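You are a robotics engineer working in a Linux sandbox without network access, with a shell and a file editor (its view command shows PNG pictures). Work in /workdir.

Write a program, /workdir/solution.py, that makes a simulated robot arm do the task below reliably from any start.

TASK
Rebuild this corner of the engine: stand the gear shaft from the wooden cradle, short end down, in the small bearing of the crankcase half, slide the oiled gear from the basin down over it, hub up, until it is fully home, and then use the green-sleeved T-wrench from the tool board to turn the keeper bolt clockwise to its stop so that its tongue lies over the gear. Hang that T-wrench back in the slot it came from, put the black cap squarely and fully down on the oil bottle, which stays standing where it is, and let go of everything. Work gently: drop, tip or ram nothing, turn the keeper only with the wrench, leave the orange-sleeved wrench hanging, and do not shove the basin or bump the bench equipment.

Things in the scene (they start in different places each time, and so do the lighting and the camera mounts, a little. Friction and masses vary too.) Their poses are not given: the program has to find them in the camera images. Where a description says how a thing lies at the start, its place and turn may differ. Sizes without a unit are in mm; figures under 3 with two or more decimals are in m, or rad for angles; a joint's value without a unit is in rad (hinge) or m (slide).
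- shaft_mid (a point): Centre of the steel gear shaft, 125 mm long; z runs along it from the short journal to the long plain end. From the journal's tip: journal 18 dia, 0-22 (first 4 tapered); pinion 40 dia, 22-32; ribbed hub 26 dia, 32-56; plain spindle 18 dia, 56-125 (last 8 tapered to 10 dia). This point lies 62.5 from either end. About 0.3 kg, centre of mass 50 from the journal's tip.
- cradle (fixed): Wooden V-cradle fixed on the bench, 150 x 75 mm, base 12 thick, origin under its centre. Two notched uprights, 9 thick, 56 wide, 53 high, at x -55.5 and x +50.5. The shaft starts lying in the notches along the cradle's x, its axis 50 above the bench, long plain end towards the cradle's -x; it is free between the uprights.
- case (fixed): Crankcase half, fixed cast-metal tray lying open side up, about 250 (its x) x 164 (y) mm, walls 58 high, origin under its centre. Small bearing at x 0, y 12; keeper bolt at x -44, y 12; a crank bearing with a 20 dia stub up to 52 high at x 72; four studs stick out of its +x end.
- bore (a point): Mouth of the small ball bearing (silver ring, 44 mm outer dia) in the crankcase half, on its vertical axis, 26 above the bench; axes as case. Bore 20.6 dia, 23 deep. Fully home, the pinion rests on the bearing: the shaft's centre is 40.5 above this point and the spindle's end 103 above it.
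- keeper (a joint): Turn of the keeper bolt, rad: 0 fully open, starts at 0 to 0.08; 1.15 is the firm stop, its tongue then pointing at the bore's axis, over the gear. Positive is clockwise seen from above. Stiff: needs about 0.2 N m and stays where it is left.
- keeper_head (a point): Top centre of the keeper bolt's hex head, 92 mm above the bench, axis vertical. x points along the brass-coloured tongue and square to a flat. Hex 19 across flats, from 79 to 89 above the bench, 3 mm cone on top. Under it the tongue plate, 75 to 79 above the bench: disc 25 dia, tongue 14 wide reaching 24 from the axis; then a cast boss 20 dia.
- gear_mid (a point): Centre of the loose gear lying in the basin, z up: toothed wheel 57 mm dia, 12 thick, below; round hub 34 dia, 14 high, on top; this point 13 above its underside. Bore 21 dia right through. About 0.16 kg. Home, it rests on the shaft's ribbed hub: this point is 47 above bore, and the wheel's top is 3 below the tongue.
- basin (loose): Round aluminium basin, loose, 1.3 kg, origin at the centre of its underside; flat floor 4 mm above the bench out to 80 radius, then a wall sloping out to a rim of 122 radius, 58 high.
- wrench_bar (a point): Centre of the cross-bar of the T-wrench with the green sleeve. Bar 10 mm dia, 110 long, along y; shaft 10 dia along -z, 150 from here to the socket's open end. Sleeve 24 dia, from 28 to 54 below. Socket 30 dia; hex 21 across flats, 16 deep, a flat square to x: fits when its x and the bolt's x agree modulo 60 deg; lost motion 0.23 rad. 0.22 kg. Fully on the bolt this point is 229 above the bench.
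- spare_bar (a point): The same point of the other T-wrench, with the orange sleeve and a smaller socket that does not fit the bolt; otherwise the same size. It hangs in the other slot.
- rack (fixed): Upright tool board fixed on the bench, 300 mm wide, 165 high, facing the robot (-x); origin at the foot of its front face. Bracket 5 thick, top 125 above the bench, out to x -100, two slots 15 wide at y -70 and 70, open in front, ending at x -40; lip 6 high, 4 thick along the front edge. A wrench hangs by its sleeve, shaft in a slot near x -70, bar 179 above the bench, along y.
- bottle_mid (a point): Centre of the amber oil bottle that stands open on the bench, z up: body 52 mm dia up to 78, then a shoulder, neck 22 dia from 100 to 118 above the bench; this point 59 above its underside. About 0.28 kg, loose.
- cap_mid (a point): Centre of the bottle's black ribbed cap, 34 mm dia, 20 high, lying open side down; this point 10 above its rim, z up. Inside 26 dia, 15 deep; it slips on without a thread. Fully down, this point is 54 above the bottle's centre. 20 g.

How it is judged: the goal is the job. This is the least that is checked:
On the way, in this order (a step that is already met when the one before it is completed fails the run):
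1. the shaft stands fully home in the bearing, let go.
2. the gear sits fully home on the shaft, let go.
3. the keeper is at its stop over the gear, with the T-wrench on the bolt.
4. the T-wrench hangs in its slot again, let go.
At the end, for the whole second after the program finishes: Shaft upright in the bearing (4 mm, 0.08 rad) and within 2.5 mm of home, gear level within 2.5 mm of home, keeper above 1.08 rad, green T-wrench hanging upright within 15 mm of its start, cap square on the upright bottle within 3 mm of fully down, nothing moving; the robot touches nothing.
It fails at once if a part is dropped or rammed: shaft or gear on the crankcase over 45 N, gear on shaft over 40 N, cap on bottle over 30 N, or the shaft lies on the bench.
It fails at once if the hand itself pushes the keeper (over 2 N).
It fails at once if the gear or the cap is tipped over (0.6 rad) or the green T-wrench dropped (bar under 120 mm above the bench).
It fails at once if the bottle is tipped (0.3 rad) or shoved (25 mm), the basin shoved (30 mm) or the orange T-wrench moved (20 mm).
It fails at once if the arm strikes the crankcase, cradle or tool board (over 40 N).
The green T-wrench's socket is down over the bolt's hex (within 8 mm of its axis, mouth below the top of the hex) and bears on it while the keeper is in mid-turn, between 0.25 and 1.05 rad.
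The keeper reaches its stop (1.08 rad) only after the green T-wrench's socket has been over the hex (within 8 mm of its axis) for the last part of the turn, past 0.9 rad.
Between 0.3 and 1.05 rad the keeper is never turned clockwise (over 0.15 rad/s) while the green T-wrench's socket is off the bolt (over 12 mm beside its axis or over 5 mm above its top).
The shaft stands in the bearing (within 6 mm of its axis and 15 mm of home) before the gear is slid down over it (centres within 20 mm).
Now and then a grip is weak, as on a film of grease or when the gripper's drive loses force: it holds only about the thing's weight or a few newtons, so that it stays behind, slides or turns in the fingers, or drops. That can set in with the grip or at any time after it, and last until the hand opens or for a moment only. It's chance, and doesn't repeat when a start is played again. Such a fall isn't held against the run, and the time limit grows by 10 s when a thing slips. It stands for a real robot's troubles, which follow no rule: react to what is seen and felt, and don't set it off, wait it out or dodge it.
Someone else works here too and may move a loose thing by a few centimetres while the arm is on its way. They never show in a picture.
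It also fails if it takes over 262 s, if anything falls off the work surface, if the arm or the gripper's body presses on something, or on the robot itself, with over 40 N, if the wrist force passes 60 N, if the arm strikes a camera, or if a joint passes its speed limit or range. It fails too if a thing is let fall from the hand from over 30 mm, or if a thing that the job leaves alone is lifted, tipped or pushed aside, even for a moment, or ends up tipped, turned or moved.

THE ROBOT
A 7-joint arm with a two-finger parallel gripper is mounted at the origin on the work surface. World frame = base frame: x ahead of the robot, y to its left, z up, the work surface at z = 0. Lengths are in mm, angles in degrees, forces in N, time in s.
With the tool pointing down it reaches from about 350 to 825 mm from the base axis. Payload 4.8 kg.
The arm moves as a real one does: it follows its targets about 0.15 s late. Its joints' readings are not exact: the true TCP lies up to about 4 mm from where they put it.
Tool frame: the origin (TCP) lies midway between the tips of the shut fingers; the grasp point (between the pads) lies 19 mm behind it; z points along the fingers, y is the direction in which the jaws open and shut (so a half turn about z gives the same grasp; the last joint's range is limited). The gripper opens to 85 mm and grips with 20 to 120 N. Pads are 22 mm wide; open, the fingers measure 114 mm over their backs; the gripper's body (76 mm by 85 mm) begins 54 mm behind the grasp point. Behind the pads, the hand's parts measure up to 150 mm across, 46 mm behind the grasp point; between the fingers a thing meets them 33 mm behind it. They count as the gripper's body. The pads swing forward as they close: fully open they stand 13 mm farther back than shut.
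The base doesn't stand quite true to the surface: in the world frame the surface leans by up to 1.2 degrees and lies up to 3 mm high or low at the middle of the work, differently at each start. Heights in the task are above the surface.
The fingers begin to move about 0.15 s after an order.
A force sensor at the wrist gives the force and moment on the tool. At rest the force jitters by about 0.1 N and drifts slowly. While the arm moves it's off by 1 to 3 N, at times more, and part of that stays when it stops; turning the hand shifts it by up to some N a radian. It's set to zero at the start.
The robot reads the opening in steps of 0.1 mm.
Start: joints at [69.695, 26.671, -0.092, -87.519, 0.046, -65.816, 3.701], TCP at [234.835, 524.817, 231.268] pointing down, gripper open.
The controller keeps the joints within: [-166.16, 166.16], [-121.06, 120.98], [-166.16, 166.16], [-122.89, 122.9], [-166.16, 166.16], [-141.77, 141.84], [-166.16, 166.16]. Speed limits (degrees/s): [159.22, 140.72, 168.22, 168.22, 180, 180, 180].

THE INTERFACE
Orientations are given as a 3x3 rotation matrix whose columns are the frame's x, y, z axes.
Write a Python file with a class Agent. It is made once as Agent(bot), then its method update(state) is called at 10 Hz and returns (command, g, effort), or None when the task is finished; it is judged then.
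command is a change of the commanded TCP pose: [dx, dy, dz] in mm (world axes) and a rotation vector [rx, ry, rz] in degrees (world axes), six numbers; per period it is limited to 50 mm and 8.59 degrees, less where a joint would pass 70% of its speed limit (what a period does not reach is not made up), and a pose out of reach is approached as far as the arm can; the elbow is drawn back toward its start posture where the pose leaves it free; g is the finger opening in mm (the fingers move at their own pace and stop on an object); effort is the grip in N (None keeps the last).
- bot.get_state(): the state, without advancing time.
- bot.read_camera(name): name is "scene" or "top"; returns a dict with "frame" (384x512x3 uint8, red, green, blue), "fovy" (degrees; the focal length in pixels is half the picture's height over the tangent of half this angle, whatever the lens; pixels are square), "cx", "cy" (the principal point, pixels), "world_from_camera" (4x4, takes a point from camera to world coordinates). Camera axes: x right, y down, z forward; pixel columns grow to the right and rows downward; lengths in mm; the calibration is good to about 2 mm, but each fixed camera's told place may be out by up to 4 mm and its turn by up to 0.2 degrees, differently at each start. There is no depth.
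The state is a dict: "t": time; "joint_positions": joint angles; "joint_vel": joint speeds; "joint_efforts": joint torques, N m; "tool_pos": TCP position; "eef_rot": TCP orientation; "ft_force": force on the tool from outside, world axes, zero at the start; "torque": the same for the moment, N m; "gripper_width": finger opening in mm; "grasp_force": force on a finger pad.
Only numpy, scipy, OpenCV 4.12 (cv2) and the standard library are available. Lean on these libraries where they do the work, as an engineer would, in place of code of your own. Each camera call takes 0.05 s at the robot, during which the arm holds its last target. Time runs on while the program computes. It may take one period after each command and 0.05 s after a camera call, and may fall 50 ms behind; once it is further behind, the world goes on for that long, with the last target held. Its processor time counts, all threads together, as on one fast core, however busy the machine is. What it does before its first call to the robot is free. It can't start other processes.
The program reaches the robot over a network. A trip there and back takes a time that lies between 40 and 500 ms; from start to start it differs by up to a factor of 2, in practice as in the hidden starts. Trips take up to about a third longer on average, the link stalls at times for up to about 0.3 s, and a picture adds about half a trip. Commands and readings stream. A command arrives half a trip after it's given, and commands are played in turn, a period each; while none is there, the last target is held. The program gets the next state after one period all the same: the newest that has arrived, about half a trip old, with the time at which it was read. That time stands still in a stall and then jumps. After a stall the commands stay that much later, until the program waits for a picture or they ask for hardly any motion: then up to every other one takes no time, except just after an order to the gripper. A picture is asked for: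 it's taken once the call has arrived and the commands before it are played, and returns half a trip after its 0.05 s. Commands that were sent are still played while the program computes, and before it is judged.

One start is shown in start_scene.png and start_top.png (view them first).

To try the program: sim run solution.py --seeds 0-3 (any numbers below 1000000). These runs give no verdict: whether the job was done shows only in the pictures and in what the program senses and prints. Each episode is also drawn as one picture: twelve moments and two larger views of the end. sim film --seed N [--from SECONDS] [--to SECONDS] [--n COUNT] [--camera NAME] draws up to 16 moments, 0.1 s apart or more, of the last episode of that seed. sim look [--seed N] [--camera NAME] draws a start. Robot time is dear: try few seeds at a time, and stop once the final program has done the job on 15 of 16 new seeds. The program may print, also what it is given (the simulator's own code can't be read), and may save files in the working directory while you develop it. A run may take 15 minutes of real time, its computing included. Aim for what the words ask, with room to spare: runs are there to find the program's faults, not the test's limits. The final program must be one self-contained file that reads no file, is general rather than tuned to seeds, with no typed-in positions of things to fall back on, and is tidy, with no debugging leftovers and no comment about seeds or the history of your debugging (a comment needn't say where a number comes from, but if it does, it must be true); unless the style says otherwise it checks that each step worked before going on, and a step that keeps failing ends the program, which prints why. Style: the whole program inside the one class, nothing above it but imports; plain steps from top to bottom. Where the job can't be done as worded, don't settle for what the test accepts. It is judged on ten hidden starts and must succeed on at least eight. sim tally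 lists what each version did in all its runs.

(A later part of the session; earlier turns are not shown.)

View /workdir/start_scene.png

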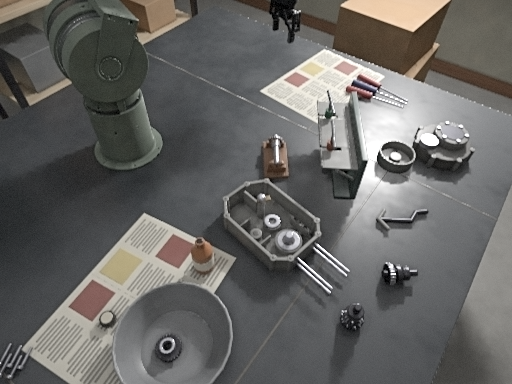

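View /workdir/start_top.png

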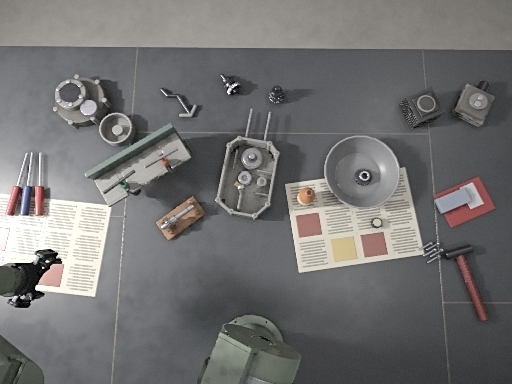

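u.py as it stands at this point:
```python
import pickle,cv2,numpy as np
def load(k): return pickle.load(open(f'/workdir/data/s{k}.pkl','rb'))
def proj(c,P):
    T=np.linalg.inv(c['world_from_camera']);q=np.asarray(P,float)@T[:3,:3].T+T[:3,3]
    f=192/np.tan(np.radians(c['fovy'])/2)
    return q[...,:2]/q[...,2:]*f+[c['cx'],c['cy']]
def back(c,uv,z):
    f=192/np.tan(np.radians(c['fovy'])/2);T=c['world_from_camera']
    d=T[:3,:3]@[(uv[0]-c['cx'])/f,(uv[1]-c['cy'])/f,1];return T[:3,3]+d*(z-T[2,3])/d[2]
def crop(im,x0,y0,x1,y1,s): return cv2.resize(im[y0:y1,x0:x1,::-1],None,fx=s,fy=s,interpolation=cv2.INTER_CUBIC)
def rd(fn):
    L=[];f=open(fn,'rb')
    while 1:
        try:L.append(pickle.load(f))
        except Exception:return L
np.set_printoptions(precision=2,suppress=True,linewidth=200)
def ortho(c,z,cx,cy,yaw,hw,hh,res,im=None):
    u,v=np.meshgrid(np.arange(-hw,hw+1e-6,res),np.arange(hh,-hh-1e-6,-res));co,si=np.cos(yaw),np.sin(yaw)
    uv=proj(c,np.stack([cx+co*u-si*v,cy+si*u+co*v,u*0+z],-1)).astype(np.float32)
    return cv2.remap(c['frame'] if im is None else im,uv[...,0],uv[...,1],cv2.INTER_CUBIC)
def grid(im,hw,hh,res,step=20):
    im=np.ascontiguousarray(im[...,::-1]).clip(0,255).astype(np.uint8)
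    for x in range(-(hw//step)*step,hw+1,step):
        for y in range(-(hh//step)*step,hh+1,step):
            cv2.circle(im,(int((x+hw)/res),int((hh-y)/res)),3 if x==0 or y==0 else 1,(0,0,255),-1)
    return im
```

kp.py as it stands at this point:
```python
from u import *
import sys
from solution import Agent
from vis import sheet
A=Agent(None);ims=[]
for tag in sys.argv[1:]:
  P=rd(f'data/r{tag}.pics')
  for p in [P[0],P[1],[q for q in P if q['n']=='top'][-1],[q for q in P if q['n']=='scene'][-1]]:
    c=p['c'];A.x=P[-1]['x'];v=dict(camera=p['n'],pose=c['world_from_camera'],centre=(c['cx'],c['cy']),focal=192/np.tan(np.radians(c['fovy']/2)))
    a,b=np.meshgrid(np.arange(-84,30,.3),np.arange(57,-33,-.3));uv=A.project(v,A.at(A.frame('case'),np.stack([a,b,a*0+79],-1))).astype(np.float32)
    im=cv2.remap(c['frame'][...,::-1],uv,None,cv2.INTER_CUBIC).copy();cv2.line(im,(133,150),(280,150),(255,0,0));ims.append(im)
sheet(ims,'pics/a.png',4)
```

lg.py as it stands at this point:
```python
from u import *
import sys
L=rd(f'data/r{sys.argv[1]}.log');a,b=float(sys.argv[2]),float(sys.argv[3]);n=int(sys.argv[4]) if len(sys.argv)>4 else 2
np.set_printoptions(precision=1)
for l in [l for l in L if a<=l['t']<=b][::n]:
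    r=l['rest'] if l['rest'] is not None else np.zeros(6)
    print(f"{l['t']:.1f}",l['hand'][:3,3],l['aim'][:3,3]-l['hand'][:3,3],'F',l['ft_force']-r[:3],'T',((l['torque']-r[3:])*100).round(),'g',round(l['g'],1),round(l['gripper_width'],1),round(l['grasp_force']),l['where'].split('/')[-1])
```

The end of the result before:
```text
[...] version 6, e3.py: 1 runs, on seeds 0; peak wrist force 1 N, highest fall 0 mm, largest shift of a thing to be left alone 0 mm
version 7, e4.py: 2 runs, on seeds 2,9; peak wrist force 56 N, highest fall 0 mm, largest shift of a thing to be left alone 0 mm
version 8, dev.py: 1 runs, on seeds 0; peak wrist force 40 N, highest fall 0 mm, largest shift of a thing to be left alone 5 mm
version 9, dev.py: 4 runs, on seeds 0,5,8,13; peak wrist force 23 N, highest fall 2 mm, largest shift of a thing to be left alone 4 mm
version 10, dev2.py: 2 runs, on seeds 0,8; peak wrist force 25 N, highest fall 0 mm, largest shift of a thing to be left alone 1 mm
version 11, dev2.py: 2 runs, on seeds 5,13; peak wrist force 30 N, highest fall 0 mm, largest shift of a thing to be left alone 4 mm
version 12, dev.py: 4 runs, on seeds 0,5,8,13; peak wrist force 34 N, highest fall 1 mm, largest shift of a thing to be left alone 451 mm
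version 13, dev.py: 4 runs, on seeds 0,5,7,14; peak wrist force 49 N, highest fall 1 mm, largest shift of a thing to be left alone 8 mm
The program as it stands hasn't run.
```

```bash
cd /workdir && cat > pk.py <<'E'
from u import *
import sys,itertools
for tag in sys.argv[1:]:
    L=rd(f'data/r{tag}.log');print('==',tag)
    for k,g in itertools.groupby(L,key=lambda l:'/'.join(l['where'].split('/')[:2])):
        g=list(g);m=max(g,key=lambda l:np.linalg.norm(l['ft_force']))
        print(f"{g[0]['t']:6.1f} {g[-1]['t']-g[0]['t']:5.1f} {k:45s}", (f"{m['t']:.1f} {m['ft_force'].round()}" if np.linalg.norm(m['ft_force'])>9 else ''))
E
python3 pk.py 29037 28429; python3 kp.py 29037 28429 26048 29365
```

View /workdir/pics/a.png

```text
== 29037
   0.0   3.4 show_hand:91/travel:485                       
   3.5   0.3 show_hand:92/look:437                         
   3.9   2.8 stand_shaft:115/travel:485                    
   6.8   0.3 stand_shaft:116/look:437                      
   7.2   1.3 stand_shaft:117/move:466                      
   8.6   2.2 stand_shaft:118/approach:318                  
  10.9   0.3 stand_shaft:118/approach:320                  
  11.3   0.6 stand_shaft:119/grip:325                      
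  12.0   0.1 stand_shaft:119/grip:328                      
  12.2   0.2 stand_shaft:119/grip:329                      
  12.5   0.8 stand_shaft:120/lift:339                      13.0 [-7. -8.  4.]
  13.4   0.5 stand_shaft:120/lift:340                      
  14.0   0.0 stand_shaft:120/lift:341                      
  14.1   0.8 stand_shaft:121/move:466                      
  15.0   4.1 stand_shaft:124/travel:485                    
  19.1   0.3 stand_shaft:125/inspect:360                   
  19.6   1.4 stand_shaft:126/insert:391                    
  21.1   0.3 stand_shaft:126/insert:392                    
  21.5   0.6 stand_shaft:126/insert:393                    
  22.2   6.1 stand_shaft:126/insert:397                    
  28.4   0.6 stand_shaft:126/insert:405                    
  29.1   0.3 stand_shaft:127/let_go:345                    29.4 [ 7.  2. -6.]
  29.9   1.4 stand_shaft:128/move:466                      
  31.3   0.5 stand_shaft:129/move:466                      
  32.0   0.3 stand_shaft:130/look:437                      
  32.4   4.4 fit_gear:173/pick_upright:305                 
  37.0   0.3 fit_gear:173/pick_upright:306                 
  37.4   1.3 fit_gear:173/pick_upright:305                 
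  38.7   0.3 fit_gear:173/pick_upright:306                 
  39.1   0.7 fit_gear:173/pick_upright:311                 
  39.9   2.1 fit_gear:173/pick_upright:312                 
  42.1   1.1 fit_gear:173/pick_upright:313                 
  43.2   1.7 fit_gear:173/pick_upright:314                 
  45.0   3.5 fit_gear:174/travel:485                       
  48.6   0.3 fit_gear:175/inspect:360                      
  49.0   0.8 fit_gear:176/insert:391                       
  50.0   0.3 fit_gear:176/insert:392                       
  50.4   0.6 fit_gear:176/insert:393                       
  51.0  11.0 fit_gear:176/insert:397                       
  62.1   0.6 fit_gear:176/insert:405                       
  62.8   0.3 fit_gear:177/let_go:345                       
  63.6   1.4 fit_gear:178/move:466                         
  65.1   0.3 fit_gear:179/look:437                         
  65.5   5.2 close_keeper:186/take_wrench:199              
  70.8   0.3 close_keeper:186/take_wrench:200              
  71.2   4.8 close_keeper:186/take_wrench:201              
  76.1   1.1 close_keeper:186/take_wrench:202              
  77.3   1.3 close_keeper:187/lift:339                     
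  78.7   0.5 close_keeper:187/lift:340                     
  79.3   0.0 close_keeper:187/lift:341                     
  79.4   1.2 close_keeper:188/move:466                     
  80.7   2.5 close_keeper:192/travel:485                   
  83.3   0.3 close_keeper:193/inspect:360                  
  83.7   1.3 close_keeper:194/insert:391                   
  85.1   0.3 close_keeper:194/insert:392                   
  85.5   0.5 close_keeper:194/insert:393                   
  86.0  42.1 close_keeper:194/insert:397                   
 128.3   0.6 close_keeper:194/insert:405                   
 128.9  14.5 close_keeper:195/turn_keeper:266              130.6 [ 3. -1. 31.]
 143.6   0.4 close_keeper:195/turn_keeper:267              
 144.1   0.3 hang_wrench:221/pause:433                     144.4 [ 4. -4. 20.]
 144.5   0.2 hang_wrench:222/move:466                      144.7 [ 3. -5. 39.]
 144.8   2.3 hang_wrench:224/move:466                      144.8 [ 2. -6. 49.]
 147.2   1.2 hang_wrench:225/lift:339                      
 148.4   0.5 hang_wrench:225/lift:340                      
 149.0   0.0 hang_wrench:225/lift:341                      
 149.2   4.3 hang_wrench:230/travel:485                    
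 153.6   0.3 hang_wrench:231/inspect:360                   
 154.0   0.6 hang_wrench:233/move:466                      
 154.7   2.9 hang_wrench:234/feel:508                      
 157.7   2.0 hang_wrench:236/feel:508                      
 159.8   3.4 hang_wrench:237/feel:508                      
 163.3   0.3 hang_wrench:238/let_go:345                    
 164.1   1.3 hang_wrench:240/move:466                      
 165.5   0.3 hang_wrench:241/look:437                      
 165.8   4.4 cap_bottle:282/pick_upright:305               
 170.3   0.3 cap_bottle:282/pick_upright:306               
 170.8   1.6 cap_bottle:282/pick_upright:305               
 172.4   0.3 cap_bottle:282/pick_upright:306               
 172.8   0.7 cap_bottle:282/pick_upright:311               
 173.6   2.4 cap_bottle:282/pick_upright:312               
 176.1   1.1 cap_bottle:282/pick_upright:313               
 177.3   1.7 cap_bottle:282/pick_upright:314               
 179.1   2.2 cap_bottle:285/travel:485                     
 181.4   0.3 cap_bottle:286/inspect:360                    
 181.8   0.9 cap_bottle:285/travel:485                     
 182.7   0.3 cap_bottle:286/inspect:360                    
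 183.1   1.0 cap_bottle:288/insert:391                     
 184.2   0.3 cap_bottle:288/insert:392                     
 184.6   0.6 cap_bottle:288/insert:393                     
 185.3   7.7 cap_bottle:288/insert:397                     
 193.1   0.6 cap_bottle:288/insert:405                     
 193.8   0.3 cap_bottle:289/let_go:345                     
 194.6   1.2 cap_bottle:290/move:466                       
 195.9   0.3 cap_bottle:291/look:437                       
 196.3   0.0                                               
== 28429
   0.0   3.6 show_hand:91/travel:485                       
   3.7   0.3 show_hand:92/look:437                         
   4.1   2.7 stand_shaft:115/travel:485                    
   6.9   0.3 stand_shaft:116/look:437                      
   7.3   1.3 stand_shaft:117/move:466                      
   8.7   2.2 stand_shaft:118/approach:318                  
  11.0   0.3 stand_shaft:118/approach:320                  
  11.4   0.6 stand_shaft:119/grip:325                      
  12.2   0.1 stand_shaft:119/grip:328                      
  12.4   0.3 stand_shaft:119/grip:329                      12.4 [-19. -13.   3.]
  13.2   0.8 stand_shaft:120/lift:339                      
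  14.1   0.5 stand_shaft:120/lift:340                      
  14.7   0.0 stand_shaft:120/lift:341                      
  14.8   0.8 stand_shaft:121/move:466                      
  15.7   3.6 stand_shaft:124/travel:485                    
  19.4   0.3 stand_shaft:125/inspect:360                   
  19.8   1.6 stand_shaft:126/insert:391                    
  21.5   0.3 stand_shaft:126/insert:392                    
  21.9   0.6 stand_shaft:126/insert:393                    
  22.7   7.4 stand_shaft:126/insert:397                    
  30.2   0.6 stand_shaft:126/insert:405                    30.6 [-6.  2. 10.]
  30.9   0.3 stand_shaft:127/let_go:345                    30.9 [-5.  2. 10.]
  31.7   1.4 stand_shaft:128/move:466                      
  33.3   0.6 stand_shaft:129/move:466                      
  33.9   0.3 stand_shaft:130/look:437                      
  34.4   4.4 fit_gear:173/pick_upright:305                 
  38.9   0.3 fit_gear:173/pick_upright:306                 
  39.3   1.4 fit_gear:173/pick_upright:305                 
  40.8   0.3 fit_gear:173/pick_upright:306                 
  41.2   0.7 fit_gear:173/pick_upright:311                 
  42.0   2.4 fit_gear:173/pick_upright:312                 
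  44.5   1.1 fit_gear:173/pick_upright:313                 
  45.8   1.6 fit_gear:173/pick_upright:314                 
  47.5   3.4 fit_gear:174/travel:485                       
  51.0   0.3 fit_gear:175/inspect:360                      
  51.4   0.9 fit_gear:176/insert:391                       
  52.4   0.3 fit_gear:176/insert:392                       
  52.8   0.5 fit_gear:176/insert:393                       
  53.4  11.5 fit_gear:176/insert:397                       
  65.0   0.6 fit_gear:176/insert:405                       
  65.7   0.3 fit_gear:177/let_go:345                       
  66.6   1.4 fit_gear:178/move:466                         
  68.1   0.3 fit_gear:179/look:437                         
  68.5   4.0 close_keeper:186/take_wrench:199              
  72.6   0.3 close_keeper:186/take_wrench:200              
  73.0   4.9 close_keeper:186/take_wrench:201              
  78.0   1.2 close_keeper:186/take_wrench:202              
  79.2   1.3 close_keeper:187/lift:339                     
  80.7   0.5 close_keeper:187/lift:340                     
  81.3   0.0 close_keeper:187/lift:341                     
  81.4   1.2 close_keeper:188/move:466                     
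  82.7   3.4 close_keeper:192/travel:485                   
  86.3   0.3 close_keeper:193/inspect:360                  
  86.7   1.2 close_keeper:194/insert:391                   
  88.0   0.2 close_keeper:194/insert:392                   
  88.4   0.6 close_keeper:194/insert:393                   
  89.1   9.3 close_keeper:194/insert:397                   
  98.5   0.6 close_keeper:194/insert:405                   
  99.2  14.7 close_keeper:195/turn_keeper:266              102.0 [ 1.  1. 33.]
 114.0   0.4 close_keeper:195/turn_keeper:267              
 114.5   0.3 hang_wrench:221/pause:433                     114.8 [ 1. -2. 17.]
 114.9   0.2 hang_wrench:222/move:466                      115.1 [-1. -3. 37.]
 115.2   2.3 hang_wrench:224/move:466                      115.4 [-1. -4. 49.]
 117.6   1.2 hang_wrench:225/lift:339                      
 118.9   0.5 hang_wrench:225/lift:340                      
 119.5   0.0 hang_wrench:225/lift:341                      
 119.6   4.8 hang_wrench:230/travel:485                    
 124.5   0.3 hang_wrench:231/inspect:360                   
 124.9   0.6 hang_wrench:233/move:466                      
 125.6   2.9 hang_wrench:234/feel:508                      
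 128.7   2.0 hang_wrench:236/feel:508                      
 130.8   3.3 hang_wrench:237/feel:508                      
 134.1   0.3 hang_wrench:238/let_go:345                    
 135.1   1.3 hang_wrench:240/move:466                      
 136.5   0.3 hang_wrench:241/look:437                      
 136.9   4.4 cap_bottle:282/pick_upright:305               
 141.4   0.3 cap_bottle:282/pick_upright:306               
 141.8   1.5 cap_bottle:282/pick_upright:305               
 143.4   0.3 cap_bottle:282/pick_upright:306               
 143.8   0.7 cap_bottle:282/pick_upright:311               
 144.6   2.4 cap_bottle:282/pick_upright:312               
 147.1   1.2 cap_bottle:282/pick_upright:313               
 148.5   1.7 cap_bottle:282/pick_upright:314               
 150.3   2.2 cap_bottle:285/travel:485                     
 152.6   0.3 cap_bottle:286/inspect:360                    
 153.0   0.9 cap_bottle:285/travel:485                     
 154.0   0.3 cap_bottle:286/inspect:360                    
 154.4   1.1 cap_bottle:288/insert:391                     
 155.6   0.3 cap_bottle:288/insert:392                     
 156.0   0.6 cap_bottle:288/insert:393                     
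 156.7   7.0 cap_bottle:288/insert:397                     
 163.8   0.6 cap_bottle:288/insert:405                     
 164.5   0.3 cap_bottle:289/let_go:345                     
 165.3   1.3 cap_bottle:290/move:466                       
 166.8   0.3 cap_bottle:291/look:437                       
 167.2   0.0
```

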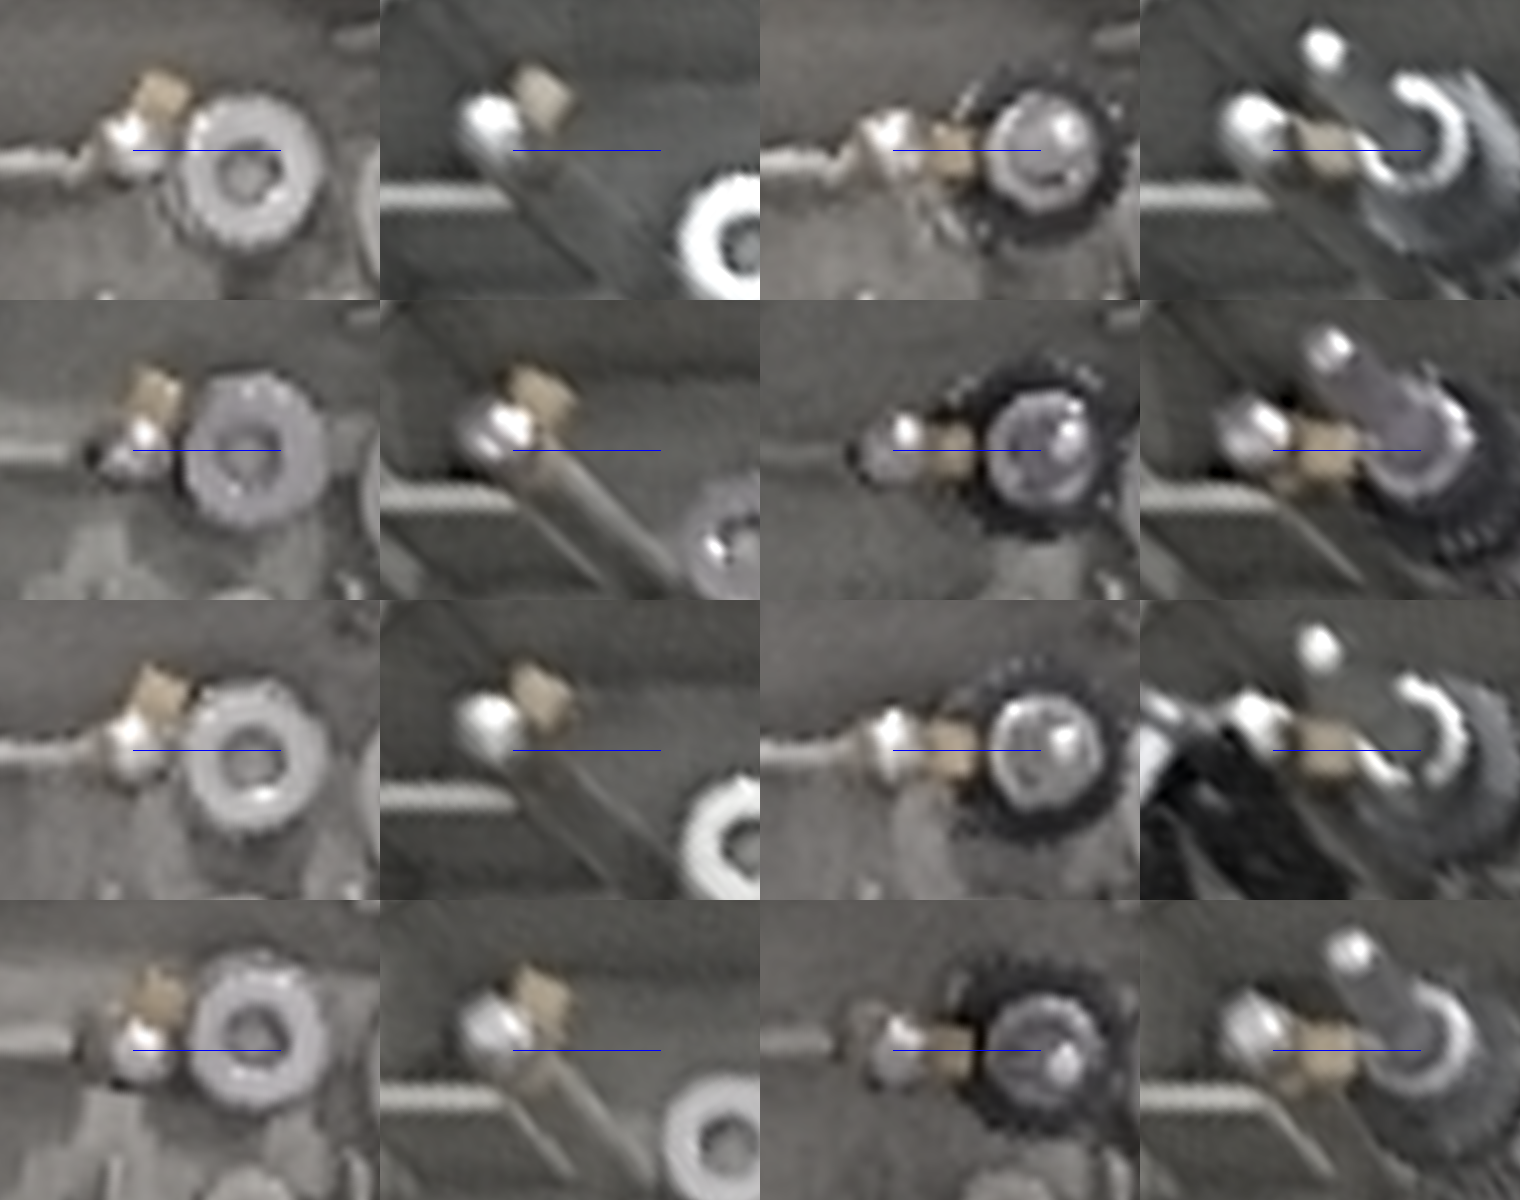

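```bash
cd /workdir && python3 lg.py 29037 86 134 5; echo; python3 lg.py 29037 142.5 148 1;  echo; python3 lg.py 28429 94 106 3
```

```text
86.0 [492.3  82.9 225.3] [ 0.4  0.7 -1. ] F [0.1 0.3 0.3] T [-2.  0. -1.] g 0 9.4 20 feel:508
86.6 [493.3  83.8 227. ] [-0.6 -0.2 -3.1] F [0.3 0.1 0.2] T [-2.  1. -1.] g 0 9.4 20 feel:508
87.1 [493.2  83.8 226.4] [-0.5 -0.2 -3. ] F [ 0.  -0.   0.1] T [-3.  1. -0.] g 0 9.4 20 feel:508
87.5 [493.   83.7 225.8] [-0.4 -0.1 -2.7] F [ 0.  -0.   0.1] T [-2.  2.  0.] g 0 9.4 20 feel:508
88.1 [492.9  83.7 225.5] [-0.2 -0.1 -2.7] F [0.  0.  0.1] T [-3.  1. -0.] g 0 9.4 20 feel:508
88.6 [492.8  83.7 225.3] [-0.2 -0.1 -2.7] F [-0.1  0.2  0.2] T [-2.  1. -0.] g 0 9.4 20 feel:508
89.1 [492.8  83.6 225.1] [-0.1 -0.  -2.7] F [-0.1  0.1  0.1] T [-1.  1. -1.] g 0 9.4 20 feel:508
89.5 [492.8  83.6 224.9] [-0.1 -0.  -2.7] F [-0.   0.1  0.3] T [-1.  1. -0.] g 0 9.4 20 feel:508
90.1 [492.7  83.6 224.7] [-0.1 -0.  -2.7] F [0.1 0.2 0.2] T [-1.  0. -0.] g 0 9.4 20 feel:508
90.6 [492.7  83.6 224.4] [-0.1 -0.  -2.7] F [0.  0.3 0.1] T [-2.  2. -0.] g 0 9.4 20 feel:508
91.1 [492.7  83.6 224.2] [-0.   0.  -2.7] F [0.1 0.1 0.2] T [-1.  2. -0.] g 0 9.4 20 feel:508
91.5 [492.7  83.6 224. ] [-0.   0.  -2.7] F [0.  0.2 0.2] T [-2.  2. -0.] g 0 9.4 20 feel:508
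92.0 [492.7  83.6 223.8] [-0.   0.1 -2.7] F [0.  0.1 0.2] T [-2.  1. -0.] g 0 9.4 20 feel:508
92.4 [492.7  83.6 223.6] [-0.   0.  -2.7] F [0.  0.2 0.1] T [-1.  1. -1.] g 0 9.4 20 feel:508
93.1 [492.7  83.6 223.4] [-0.   0.  -2.7] F [0.1 0.1 0.3] T [-1.  1. -1.] g 0 9.4 20 feel:508
93.6 [492.7  83.6 223.3] [ 0.   0.  -2.7] F [0.  0.2 0.2] T [-2.  3.  0.] g 0 9.4 20 feel:508
94.0 [492.7  83.6 223.1] [ 0.   0.  -2.7] F [0.1 0.2 0.2] T [-1.  1.  0.] g 0 9.4 20 feel:508
94.6 [492.6  83.6 222.9] [ 0.   0.  -2.7] F [0.1 0.1 0. ] T [-1.  1. -0.] g 0 9.4 20 feel:508
95.1 [492.7  83.6 222.7] [ 0.   0.  -2.7] F [0.1 0.1 0.2] T [-2.  1.  0.] g 0 9.4 20 feel:508
95.6 [492.7  83.6 222.5] [ 0.   0.1 -2.7] F [0.1 0.3 0.3] T [-2.  0.  0.] g 0 9.4 20 feel:508
96.1 [492.7  83.6 222.4] [-0.   0.  -2.7] F [0.1 0.1 0.1] T [-1.  2.  0.] g 0 9.4 20 feel:508
96.5 [492.6  83.6 222.2] [ 0.   0.  -2.7] F [0.1 0.  0.1] T [-2.  0. -1.] g 0 9.4 20 feel:508
97.1 [492.7  83.6 222.1] [-0.   0.  -2.7] F [0.1 0.3 0.1] T [-1.  1.  0.] g 0 9.4 20 feel:508
97.5 [492.7  83.6 221.9] [ 0.   0.  -2.7] F [0.1 0.1 0.3] T [-1.  1.  0.] g 0 9.4 20 feel:508
98.1 [492.7  83.6 221.9] [-0.   0.  -2.7] F [0.2 0.2 0.2] T [-2.  0. -1.] g 0 9.4 20 feel:508
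98.5 [492.7  83.6 221.8] [-0.   0.  -2.7] F [0.4 0.1 0.1] T [-1.  1. -0.] g 0 9.4 20 feel:508
99.1 [492.7  83.6 221.7] [-0.   0.  -2.7] F [0.3 0.3 0.2] T [-2.  1. -1.] g 0 9.4 20 feel:508
99.5 [492.7  83.6 221.7] [-0.   0.  -2.7] F [0.2 0.  0.2] T [-2.  0. -2.] g 0 9.4 20 feel:508
100.1 [492.7  83.6 221.6] [ 0.   0.  -2.7] F [0.1 0.2 0.2] T [-1.  0. -0.] g 0 9.4 20 feel:508
100.6 [492.7  83.7 221.6] [-0.   0.  -2.7] F [0.1 0.2 0.3] T [-1.  0. -0.] g 0 9.4 20 feel:508
101.1 [492.7  83.7 221.5] [ 0.   0.  -2.7] F [0.2 0.1 0.3] T [-1.  1.  0.] g 0 9.4 20 feel:508
101.5 [492.6  83.6 221.5] [ 0.   0.  -2.7] F [0.1 0.  0.2] T [-2.  1.  1.] g 0 9.4 20 feel:508
102.0 [492.6  83.6 221.5] [ 0.   0.1 -2.7] F [0.4 0.3 0.1] T [-1.  0. -1.] g 0 9.4 20 feel:508
102.5 [492.7  83.6 221.5] [-0.   0.  -2.7] F [0.4 0.2 0.1] T [-1.  1. -0.] g 0 9.4 20 feel:508
103.1 [492.7  83.6 221.4] [-0.   0.  -2.7] F [0.1 0.1 0.2] T [-1.  0.  0.] g 0 9.4 20 feel:508
103.6 [492.7  83.6 221.5] [-0.1  0.  -2.7] F [0.2 0.1 0.2] T [-1.  1. -0.] g 0 9.4 20 feel:508
104.1 [492.7  83.7 221.4] [-0.1 -0.  -2.7] F [0.2 0.2 0.2] T [-2.  1. -1.] g 0 9.4 20 feel:508
104.6 [492.8  83.6 221.5] [-0.1  0.  -2.7] F [0.3 0.1 0.2] T [-1.  0. -1.] g 0 9.4 20 feel:508
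105.1 [492.7  83.6 221.5] [-0.1  0.  -2.7] F [0.2 0.1 0.3] T [-2.  1. -0.] g 0 9.4 20 feel:508
105.5 [491.9  83.4 220.9] [ 0.7  0.2 -2.7] F [ 0.3 -0.1  0.2] T [-2.  0.  0.] g 0 9.4 20 feel:508
106.1 [492.2  83.5 220.2] [ 0.5  0.2 -2.7] F [0.2 0.1 0.2] T [-1.  1. -0.] g 0 9.4 20 feel:508
106.6 [492.7  83.6 220.2] [-0.1  0.1 -2.7] F [0.3 0.1 0.3] T [-1.  1.  0.] g 0 9.4 20 feel:508
107.1 [492.6  84.  219.4] [ 0.1 -0.3 -2.7] F [0.2 0.1 0.2] T [-2.  1. -0.] g 0 9.4 20 feel:508
107.5 [493.2  83.7 219.5] [-0.5  0.  -2.7] F [0.2 0.1 0.3] T [-2. -0.  0.] g 0 9.4 20 feel:508
108.1 [493.2  83.6 219.4] [-0.6  0.  -2.7] F [0.1 0.  0.3] T [-1.  0. -0.] g 0 9.4 20 feel:508
108.5 [493.2  83.6 219.5] [-0.6  0.  -2.7] F [0.1 0.  0.4] T [-1.  1. -0.] g 0 9.4 20 feel:508
109.1 [492.7  83.5 218.9] [-0.1  0.2 -2.5] F [0.2 0.1 0.1] T [-2.  2.  0.] g 0 9.4 20 feel:508
109.6 [492.6  82.9 218.8] [ 0.1  0.8 -2.8] F [0.2 0.2 0.2] T [-1.  1.  1.] g 0 9.4 20 feel:508
110.1 [492.8  83.7 218.8] [-0.2 -0.  -2.7] F [0.2 0.  0.1] T [-1.  3.  0.] g 0 9.4 20 feel:508
110.6 [492.9  83.7 218.9] [-0.2 -0.  -2.8] F [0.1 0.1 0. ] T [-1.  1. -0.] g 0 9.4 20 feel:508
111.1 [492.   83.5 218.3] [ 0.7  0.2 -2.7] F [0.  0.3 0.2] T [-0.  1. -0.] g 0 9.4 20 feel:508
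111.6 [491.9  83.5 217.8] [ 0.8  0.2 -3.3] F [0.  0.2 0.2] T [-2.  0. -0.] g 0 9.4 20 feel:508
112.1 [492.6  83.6 217.6] [ 0.   0.1 -4. ] F [ 0.4 -0.   0.2] T [-1. -0. -0.] g 0 9.4 20 feel:508
112.6 [492.4  84.  215.7] [ 0.2 -0.3 -2.5] F [ 0.4 -0.1  0.2] T [-3. -0. -1.] g 0 9.4 20 feel:508
113.1 [492.6  84.  215.6] [ 0.1 -0.3 -2.7] F [0.3 0.  0.2] T [-1.  0. -1.] g 0 9.4 20 feel:508
113.6 [492.9  84.1 215.6] [-0.2 -0.4 -2.7] F [0.2 0.1 0.3] T [-1.  1. -0.] g 0 9.4 20 feel:508
114.1 [492.2  83.9 215.2] [ 0.5 -0.2 -2.5] F [0.5 0.2 0.5] T [-2. -6. -1.] g 0 9.4 20 feel:508
114.5 [492.1  83.9 215.1] [ 0.6 -0.1 -2.7] F [0.6 0.1 0.5] T [ -0. -12.  -0.] g 0 9.4 20 feel:508
115.0 [492.3  83.9 214.3] [ 0.4 -0.2 -2.7] F [ 0.4 -0.   0.3] T [-2. -5. -1.] g 0 9.4 20 feel:508
115.6 [492.9  84.  214.3] [-0.2 -0.3 -2.7] F [0.2 0.1 0.4] T [-2.  1. -0.] g 0 9.4 20 feel:508
116.0 [492.8  83.4 213.7] [-0.1  0.3 -2.7] F [0.1 0.  0.1] T [-2.  0.  0.] g 0 9.4 20 feel:508
116.6 [493.4  83.4 213.7] [-0.7  0.3 -2.7] F [0.1 0.  0.1] T [-1.  1. -0.] g 0 9.4 20 feel:508
117.1 [493.3  83.4 213.7] [-0.7  0.3 -2.7] F [0.1 0.1 0.3] T [-2.  2. -0.] g 0 9.4 20 feel:508
117.6 [492.3  83.2 213.1] [ 0.4  0.6 -2.7] F [0.4 0.1 0.3] T [ 1. -4. -1.] g 0 9.4 20 feel:508
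118.1 [492.9  83.3 213.1] [-0.3  0.5 -2.7] F [0.3 0.2 0.1] T [-1.  1.  0.] g 0 9.4 20 feel:508
118.5 [492.9  83.3 213.1] [-0.2  0.5 -2.7] F [0.3 0.2 0.2] T [-1.  1.  0.] g 0 9.4 20 feel:508
119.1 [492.8  84.1 213.1] [-0.1 -0.4 -2.7] F [0.2 0.  0.2] T [-1.  1.  1.] g 0 9.4 20 feel:508
119.5 [491.9  83.9 212.6] [ 0.7 -0.2 -2.7] F [0.7 0.2 0.3] T [ -0. -15.  -1.] g 0 9.4 20 feel:508
120.1 [492.2  84.  211.9] [ 0.5 -0.2 -2.6] F [0.6 0.1 0.2] T [-2. -9. -1.] g 0 9.4 20 feel:508
120.6 [492.7  84.1 211.8] [-0.  -0.3 -2.7] F [0.2 0.2 0.2] T [-1. -1.  1.] g 0 9.4 20 feel:508
121.0 [492.6  84.1 211.3] [ 0.  -0.3 -2.7] F [ 0.3 -0.   0.2] T [-2.  2. -0.] g 0 9.4 20 feel:508
121.5 [493.2  84.1 211.2] [-0.5 -0.4 -2.7] F [0.2 0.2 0.3] T [-2.  1. -2.] g 0 9.4 20 feel:508
122.1 [493.   84.3 211.1] [-0.3 -0.5 -2.7] F [0.3 0.  0.3] T [-2.  0.  1.] g 0 9.4 20 feel:508
122.6 [492.1  83.2 210.5] [ 0.6  0.6 -2.7] F [0.6 0.  0.3] T [-0. -9. -0.] g 0 9.4 20 feel:508
123.0 [492.7  83.3 210.6] [-0.   0.5 -2.7] F [0.3 0.1 0.2] T [-2.  0. -1.] g 0 9.4 20 feel:508
123.5 [492.6  83.3 210.2] [ 0.1  0.5 -2.6] F [0.1 0.2 0. ] T [-0. -0. -1.] g 0 9.4 20 feel:508
124.1 [492.6  83.3 210. ] [ 0.1  0.5 -2.7] F [-0.3  0.2  0.3] T [-1.  6. -0.] g 0 9.4 20 feel:508
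124.5 [493.   83.4 210. ] [-0.4  0.4 -2.7] F [0.1 0.1 0.2] T [-1.  1. -0.] g 0 9.4 20 feel:508
125.1 [493.   83.4 210. ] [-0.4  0.4 -2.7] F [0.2 0.1 0.3] T [-1.  1.  1.] g 0 9.4 20 feel:508
125.5 [492.1  83.5 209.4] [ 0.6  0.3 -2.7] F [0.8 0.1 0.2] T [ -8. -11.  -1.] g 0 9.4 20 feel:508
126.1 [492.2  84.4 208.7] [ 0.4 -0.6 -2.7] F [ 0.4 -0.2  0.4] T [-8. -8. -1.] g 0 9.4 20 feel:508
126.5 [492.8  84.5 208.7] [-0.1 -0.7 -2.7] F [ 0.3 -0.1  0.1] T [-5.  1. -1.] g 0 9.4 20 feel:508
127.0 [492.8  84.1 208.2] [-0.2 -0.3 -2.7] F [0.1 0.1 0.1] T [-1.  0.  1.] g 0 9.4 20 feel:508
127.5 [493.3  84.2 208.2] [-0.6 -0.4 -2.7] F [0.2 0.1 0.3] T [-1.  0. -0.] g 0 9.4 20 feel:508
128.1 [492.6  84.  207.8] [ 0.1 -0.2 -2.6] F [0.2 0.2 0.3] T [-2.  1. -1.] g 0 9.4 20 feel:508
128.6 [492.5  84.  207.5] [ 0.2 -0.2 -2.5] F [0.4 0.5 0.1] T [-1.  2. -0.] g 0 9.4 20 pause:433
129.1 [492.6  83.8 207.5] [ 0.1 -0.  -2.5] F [0.4 0.4 0.2] T [-1.  0. -0.] g 0 9.4 20 turn_keeper:266
129.6 [492.5  81.8 207.7] [ 0.2  2.1 -2.7] F [ 0.6  1.5 -0.4] T [ 39. -12.  -0.] g 0 9.4 20 turn_keeper:266
130.1 [491.4  81.8 207. ] [ 1.3  2.1 -1.9] F [ 1.9  0.3 24.2] T [ 22. -40.  13.] g 0 9.4 23 turn_keeper:266
130.6 [490.5  81.3 206.7] [ 2.2  2.5 -1.2] F [ 1.8  0.6 32.6] T [ 33. -36.  19.] g 0 9.4 26 turn_keeper:266
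131.1 [490.7  81.4 206.6] [ 2.1  2.4 -1. ] F [ 1.4  0.5 25.4] T [ 24. -15.  19.] g 0 9.4 25 turn_keeper:266
131.6 [490.9  81.5 206.7] [ 1.9  2.3 -0.8] F [ 1.   0.2 22.8] T [26. -4. 19.] g 0 9.4 25 turn_keeper:266
132.1 [491.   81.6 206.7] [ 1.8  2.2 -0.6] F [ 0.7  0.5 20.9] T [36. -0. 15.] g 0 9.4 24 turn_keeper:266
132.6 [491.2  81.8 206.8] [ 1.6  2.  -0.5] F [ 1.   1.  18.8] T [50. -1.  9.] g 0 9.4 24 turn_keeper:266
133.1 [491.4  81.9 206.8] [ 1.4  1.9 -0.5] F [ 1.   1.3 17.1] T [56. -5.  9.] g 0 9.4 23 turn_keeper:266
133.6 [491.6  82.  206.8] [ 1.3  1.8 -0.4] F [ 1.   1.2 16. ] T [59. -5.  6.] g 0 9.4 23 turn_keeper:266

142.6 [491.9  82.2 207. ] [ 1.1  1.5 -0.1] F [ 1.1 -0.1  9.3] T [ 85. -34.  17.] g 0 9.4 25 turn_keeper:266
142.6 [491.9  82.2 206.9] [ 1.   1.6 -0.1] F [1.2 0.2 9.3] T [ 85. -33.  18.] g 0 9.4 24 turn_keeper:266
142.7 [491.7  82.2 207. ] [ 1.3  1.6 -0.2] F [1.7 0.1 8.8] T [ 91. -53.  17.] g 0 9.4 25 turn_keeper:266
142.9 [491.7  82.2 207. ] [ 1.2  1.6 -0.2] F [ 1.6 -0.1  8.9] T [ 87. -46.  17.] g 0 9.4 25 turn_keeper:266
143.0 [491.7  82.2 207. ] [ 1.2  1.6 -0.2] F [1.5 0.1 9. ] T [ 87. -45.  17.] g 0 9.4 25 turn_keeper:266
143.1 [491.7  82.2 207. ] [ 1.2  1.6 -0.2] F [1.4 0.1 8.9] T [ 86. -43.  17.] g 0 9.4 25 turn_keeper:266
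143.2 [491.8  82.2 207. ] [ 1.2  1.6 -0.2] F [1.  0.3 8.8] T [ 87. -43.  17.] g 0 9.4 25 turn_keeper:266
143.3 [491.8  82.2 207. ] [ 1.1  1.6 -0.2] F [1.3 0.  8.9] T [ 85. -43.  19.] g 0 9.4 25 turn_keeper:266
143.4 [491.8  82.2 207. ] [ 1.1  1.6 -0.2] F [ 1.3 -0.4  9.1] T [ 81. -43.  22.] g 0 9.4 25 turn_keeper:266
143.5 [491.8  82.2 207. ] [ 1.1  1.6 -0.2] F [ 1.5 -0.2  9.3] T [ 83. -40.  24.] g 0 9.4 25 turn_keeper:266
143.6 [491.8  82.2 207. ] [ 1.1  1.6 -0.2] F [ 1.7 -1.5  9.1] T [ 46. -55.  23.] g 0 9.4 27 pause:433
143.7 [491.9  82.2 207. ] [ 1.   1.5 -0.2] F [ 1.6 -1.7  9. ] T [ 46. -50.  26.] g 0 9.4 27 pause:433
143.8 [491.9  82.2 207. ] [ 1.   1.6 -0.2] F [ 1.5 -1.6  8.7] T [ 44. -50.  26.] g 0 9.4 27 pause:433
143.9 [491.9  82.2 207. ] [ 1.   1.6 -0.2] F [ 1.4 -1.5  8.9] T [ 46. -49.  29.] g 0 9.4 27 pause:433
144.0 [491.9  82.2 207. ] [ 1.   1.5 -0.2] F [ 1.5 -1.6  9. ] T [ 45. -51.  28.] g 0 9.4 27 pause:433
144.1 [491.9  82.2 207. ] [ 1.   1.6 -0.2] F [ 1.5 -1.7  9. ] T [ 47. -50.  28.] g 0 9.4 28 pause:433
144.2 [491.9  82.3 207. ] [ 1.   1.4 -0.2] F [ 1.4 -2.1 10.4] T [ 37. -47.  27.] g 0 9.4 28 pause:433
144.3 [492.   83.2 206.9] [ 0.9  0.5 -0.1] F [ 1.4 -3.  16.2] T [  8. -50.  23.] g 0 9.4 27 pause:433
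144.4 [492.1  83.6 206.8] [0.8 0.1 0. ] F [ 2.7 -3.2 22.1] T [  7. -76.   9.] g 0 8.8 49 pause:433
144.5 [492.2  83.8 206.7] [ 0.7 -0.   0.6] F [ 1.9 -3.2 28.5] T [ -2. -58.   6.] g 0 8.8 49 move:466
144.6 [492.4  83.9 206.7] [ 0.6 -0.1  1.6] F [ 1.2 -3.7 34.7] T [-10. -47.   7.] g 0 8.8 50 move:466
144.7 [492.5  84.  206.6] [ 0.4 -0.3  2.3] F [ 0.9 -4.2 40.7] T [-19. -37.   8.] g 0 8.8 51 move:466
144.8 [492.6  84.2 206.5] [ 0.3 -0.5  2.3] F [ 0.6 -4.6 46.8] T [-29. -27.   8.] g 0 8.8 52 move:466
144.8 [492.7  84.3 206.5] [ 0.2 -0.6  2.6] F [ 0.2 -5.  51.6] T [-36. -19.   9.] g 0 8.8 52 move:466
145.0 [492.3  84.4 206.6] [ 0.6 -0.7  2.7] F [ 2.4 -5.  39.3] T [-40. -72.   8.] g 0 8.8 51 move:466
145.0 [492.   84.6 206.8] [ 0.9 -0.9  2.9] F [ 2.9 -5.6 23.1] T [-55. -98.   8.] g 0 8.8 49 move:466
145.2 [491.8  84.8 206.9] [ 1.1 -1.1  3.3] F [ 3.8 -5.6 15. ] T [ -60. -114.    6.] g 0 8.8 49 move:466
145.3 [491.9  84.7 206.9] [ 1.1 -1.   3.8] F [ 3.7 -5.3 13.5] T [ -56. -111.    4.] g 0 8.8 49 move:466
145.4 [491.9  84.7 206.9] [ 1.  -1.1  4.3] F [ 3.5 -5.6  8.4] T [ -61. -108.    4.] g 0 8.8 49 move:466
145.4 [491.8  84.7 207. ] [ 1.1 -1.1  4.9] F [ 4.2 -5.3  0.1] T [ -59. -125.    4.] g 0 8.7 49 move:466
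145.6 [491.4  84.8 207.5] [ 1.6 -1.1  5.2] F [  3.6  -5.2 -20.3] T [ -60. -130.    4.] g 0 8.7 48 move:466
145.7 [491.2  84.6 208.3] [ 1.7 -0.9  5. ] F [  4.1  -4.5 -17.5] T [ -46. -135.    2.] g 0 8.7 49 move:466
145.8 [491.2  84.1 209.8] [ 1.7 -0.5  4.3] F [  4.5  -3.8 -16.7] T [ -23. -140.    1.] g 0 8.7 49 move:466
145.8 [491.2  83.7 211.4] [ 1.7 -0.1  3.4] F [  3.8  -3.5 -13. ] T [ -13. -124.   -0.] g 0 8.7 50 move:466
146.0 [491.3  83.4 213.2] [1.7 0.2 2.3] F [ 3.1 -3.4 -8.2] T [  -6. -108.   -1.] g 0 8.7 50 move:466
146.1 [491.3  83.3 214.4] [1.6 0.4 1.9] F [ 3.5 -3.1 -5.5] T [   3. -105.   -2.] g 0 8.7 50 move:466
146.2 [491.9  83.3 215.6] [1.  0.3 1.5] F [ 1.7 -3.1 -3. ] T [  2. -63.  -3.] g 0 8.7 50 move:466
146.3 [492.5  83.4 216.6] [0.5 0.2 1.2] F [ 0.9 -3.4 -0.8] T [  2. -30.  -3.] g 0 8.7 50 move:466
146.4 [492.4  83.3 217.2] [0.6 0.3 1.2] F [-0.6 -3.5 -0.1] T [-14.   2.  -5.] g 0 8.7 50 move:466
146.5 [492.5  83.3 217.9] [0.5 0.3 1.1] F [-0.3 -3.4 -0.3] T [-13.   2.  -3.] g 0 8.7 50 move:466
146.6 [492.6  83.3 218.6] [0.3 0.3 0.9] F [-0.2 -3.5 -0.1] T [-14.   1.  -3.] g 0 8.7 50 move:466
146.7 [492.7  83.4 219.5] [0.2 0.2 0.4] F [-0.4 -3.3 -0.1] T [-13.   1.  -3.] g 0 8.7 50 move:466
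146.8 [492.8  83.4 220.2] [0.1 0.2 0.1] F [-0.2 -3.3 -0.1] T [-13.   1.  -4.] g 0 8.7 50 move:466
146.8 [492.8  83.4 220.7] [ 0.1  0.2 -0.2] F [-0.2 -3.4 -0.2] T [-13.   2.  -3.] g 0 8.7 50 move:466
147.0 [492.9  83.4 221.4] [ 0.1  0.2 -0.7] F [-0.  -3.3 -0.2] T [-13.   2.  -3.] g 0 8.7 50 move:466
147.1 [492.9  83.3 222. ] [ 0.1  0.2 -1.1] F [-0.1 -3.4 -0. ] T [-13.   1.  -2.] g 0 8.7 50 move:466
147.2 [492.9  83.3 222.4] [ 0.1  0.2 -0.8] F [ 0.  -3.3 -0. ] T [-13.   0.  -3.] g 0 8.7 50 move:466
147.2 [492.9  83.4 222.7] [0.1 0.2 0.9] F [-0.2 -3.2 -0. ] T [-12.   2.  -3.] g 0 8.7 50 move:466
147.4 [492.9  83.3 223. ] [0.1 0.1 3.9] F [-0.  -3.3 -0.1] T [-13.   1.  -3.] g 0 8.7 50 move:466
147.4 [492.9  83.3 223.2] [0.  0.1 7.8] F [-0.  -3.3 -0. ] T [-13.   1.  -3.] g 0 8.7 50 move:466
147.6 [492.8  83.3 223.4] [ 0.1  0.1 12.2] F [-0.3 -3.3  0. ] T [-12.   1.  -2.] g 0 8.7 50 move:466
147.7 [492.6  83.3 224. ] [ 0.3  0.1 16.7] F [-0.2 -3.4  0.2] T [-13.   1.  -3.] g 0 8.7 50 move:466
147.8 [492.5  83.2 226. ] [ 0.4  0.  19.9] F [ 0.2 -3.3 -0.2] T [-13.   1.  -3.] g 0 8.7 50 move:466
147.8 [492.6  83.3 228.9] [ 0.3 -0.1 22.1] F [-0.  -3.9 -0.2] T [-13.   1.  -4.] g 0 8.7 50 move:466
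148.0 [492.8  83.2 233.6] [ 0.1 -0.1 22.1] F [ 0.3 -3.5  0.6] T [-12.   1.  -3.] g 0 8.7 50 move:466

94.0 [431.6   5.2 214.2] [-0.2  0.1 -3.7] F [-0.2 -0.3  0.2] T [1. 3. 0.] g 0 9.3 21 feel:508
94.3 [431.6   5.3 213. ] [-0.2  0.  -2.7] F [-0.1 -0.   0.2] T [-0.  3.  1.] g 0 9.3 21 feel:508
94.6 [431.5   5.4 212.1] [-0.1 -0.  -2.4] F [-0.1 -0.   0.2] T [ 1.  3. -0.] g 0 9.3 21 feel:508
94.9 [431.3   5.4 211.5] [ 0.1 -0.1 -2.6] F [-0.   0.5  0. ] T [4. 4. 1.] g 0 9.3 21 feel:508
95.2 [431.4   5.1 211. ] [ 0.   0.3 -2.7] F [-0.2  0.   0.2] T [-0.  4. -0.] g 0 9.3 21 feel:508
95.5 [431.3   5.1 210.1] [ 0.1  0.3 -2.4] F [-0.1 -0.   0.2] T [1. 2. 1.] g 0 9.3 21 feel:508
95.8 [431.3   5.2 209.4] [ 0.1  0.2 -2.5] F [-0.1  0.1 -0. ] T [0. 1. 0.] g 0 9.3 21 feel:508
96.1 [431.4   5.3 209. ] [ 0.   0.1 -2.7] F [-0.2  0.1  0.1] T [0. 2. 1.] g 0 9.3 21 feel:508
96.4 [431.4   5.4 208.2] [-0.   0.1 -2.5] F [-0.2 -0.1  0.1] T [0. 2. 0.] g 0 9.3 21 feel:508
96.7 [431.3   5.3 207.5] [ 0.1  0.1 -2.5] F [-0.1 -0.   0.2] T [0. 3. 1.] g 0 9.3 21 feel:508
97.0 [431.4   5.4 207.1] [-0.   0.  -2.7] F [-0.2  0.1  0. ] T [-1.  3.  1.] g 0 9.3 21 feel:508
97.3 [431.4   5.4 206.3] [-0.   0.1 -2.5] F [-0.1  0.2  0.5] T [0. 4. 0.] g 0 9.3 21 feel:508
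97.6 [431.3   5.4 205.6] [ 0.1  0.1 -2.5] F [-0.1  0.1  0.4] T [1. 3. 1.] g 0 9.3 21 feel:508
97.9 [431.4   5.4 205.2] [-0.1  0.  -2.7] F [-0.1  0.2  0.1] T [ 0.  3. -1.] g 0 9.3 21 feel:508
98.0 [431.4   5.4 205. ] [-0.1  0.1 -2.7] F [-0.2  0.2  0.3] T [0. 3. 1.] g 0 9.3 21 feel:508
98.5 [431.4   5.4 203.8] [ 0.   0.1 -1.8] F [-0.2  0.2  0.2] T [ 1.  4. -1.] g 0 9.3 21 pause:433
98.8 [431.5   5.4 203.6] [-0.1  0.  -1.6] F [-0.6 -0.2  5.5] T [-1. 13.  0.] g 0 9.3 21 pause:433
99.1 [431.5   5.5 203.6] [-0.2  0.  -1.6] F [-0.8 -0.4  8.8] T [-5. 18.  1.] g 0 9.3 22 pause:433
99.4 [431.5   5.5 203.5] [-0.2  0.  -1.6] F [-0.9 -0.5  9.6] T [-8. 19.  0.] g 0 9.3 22 turn_keeper:266
99.7 [431.6   5.5 203.5] [-0.2  0.  -1.6] F [-0.7  0.1  9.9] T [-3. 21.  3.] g 0 9.3 22 turn_keeper:266
100.0 [431.5   5.5 203.5] [-0.2 -0.  -1.5] F [-1.  -0.5 13. ] T [-1. 22.  4.] g 0 9.3 22 turn_keeper:266
100.3 [431.1   4.1 203.2] [ 0.3  1.4 -1.1] F [-1.1  0.9 20.5] T [40. 21.  8.] g 0 9.3 23 turn_keeper:266
100.6 [430.6   3.8 203. ] [ 0.7  1.7 -0.8] F [-1.3  1.3 27. ] T [60. 21. 14.] g 0 9.3 25 turn_keeper:266
100.9 [430.2   3.4 202.9] [ 1.2  2.1 -0.5] F [-0.9  1.5 28.2] T [58. 20. 16.] g 0 9.3 25 turn_keeper:266
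101.2 [429.7   3.5 202.7] [ 1.7  2.  -0.2] F [-0.7  1.2 29. ] T [58. 15. 17.] g 0 9.3 26 turn_keeper:266
101.5 [429.2   3.4 202.6] [2.1 2.2 0.2] F [-0.3  1.1 33.4] T [53. 10. 21.] g 0 9.3 27 turn_keeper:266
101.8 [429.    3.4 202.6] [2.3 2.2 0.4] F [-0.1  1.3 34.6] T [53.  2. 18.] g 0 9.3 27 turn_keeper:266
102.1 [428.6   3.4 202.4] [2.7 2.2 0.8] F [ 0.2  1.1 33.8] T [53. -4. 19.] g 0 9.3 27 turn_keeper:266
102.4 [428.3   3.3 202.3] [3.  2.3 1.1] F [ 0.3  1.3 34.4] T [54. -5. 19.] g 0 9.3 27 turn_keeper:266
102.7 [428.    3.4 202.2] [3.4 2.3 1.4] F [ 0.3  1.3 31.9] T [55. -4. 19.] g 0 9.3 27 turn_keeper:266
103.0 [428.3   3.5 202.3] [3.  2.2 1.4] F [ 0.2  1.5 24.5] T [50.  3. 14.] g 0 9.3 26 turn_keeper:266
103.3 [428.4   3.5 202.3] [3.  2.1 1.5] F [ 0.1  1.5 21.7] T [51. -0. 15.] g 0 9.3 25 turn_keeper:266
103.6 [428.4   3.6 202.4] [3.  2.1 1.6] F [ 0.3  1.4 19.5] T [52.  1. 18.] g 0 9.3 26 turn_keeper:266
103.9 [428.4   3.6 202.4] [2.9 2.1 1.6] F [ 0.2  1.6 17.9] T [50.  2. 17.] g 0 9.3 26 turn_keeper:266
104.2 [428.5   3.7 202.4] [2.9 2.1 1.7] F [-0.   1.5 16.9] T [53.  4. 19.] g 0 9.3 26 turn_keeper:266
104.5 [428.5   3.7 202.4] [2.9 2.1 1.7] F [ 0.3  1.5 16.1] T [54.  4. 17.] g 0 9.3 26 turn_keeper:266
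104.8 [428.5   3.7 202.4] [2.8 2.1 1.8] F [ 0.5  1.6 15.1] T [54.  4. 19.] g 0 9.3 26 turn_keeper:266
105.1 [428.6   3.7 202.5] [2.8 2.  1.8] F [ 0.1  1.5 14.2] T [54.  6. 18.] g 0 9.3 25 turn_keeper:266
105.4 [428.6   3.8 202.5] [2.8 2.  1.8] F [ 0.3  1.3 13.6] T [52.  7. 19.] g 0 9.3 25 turn_keeper:266
105.7 [428.7   3.8 202.5] [2.7 2.  1.8] F [ 0.2  1.4 13.3] T [54.  7. 17.] g 0 9.3 25 turn_keeper:266
```

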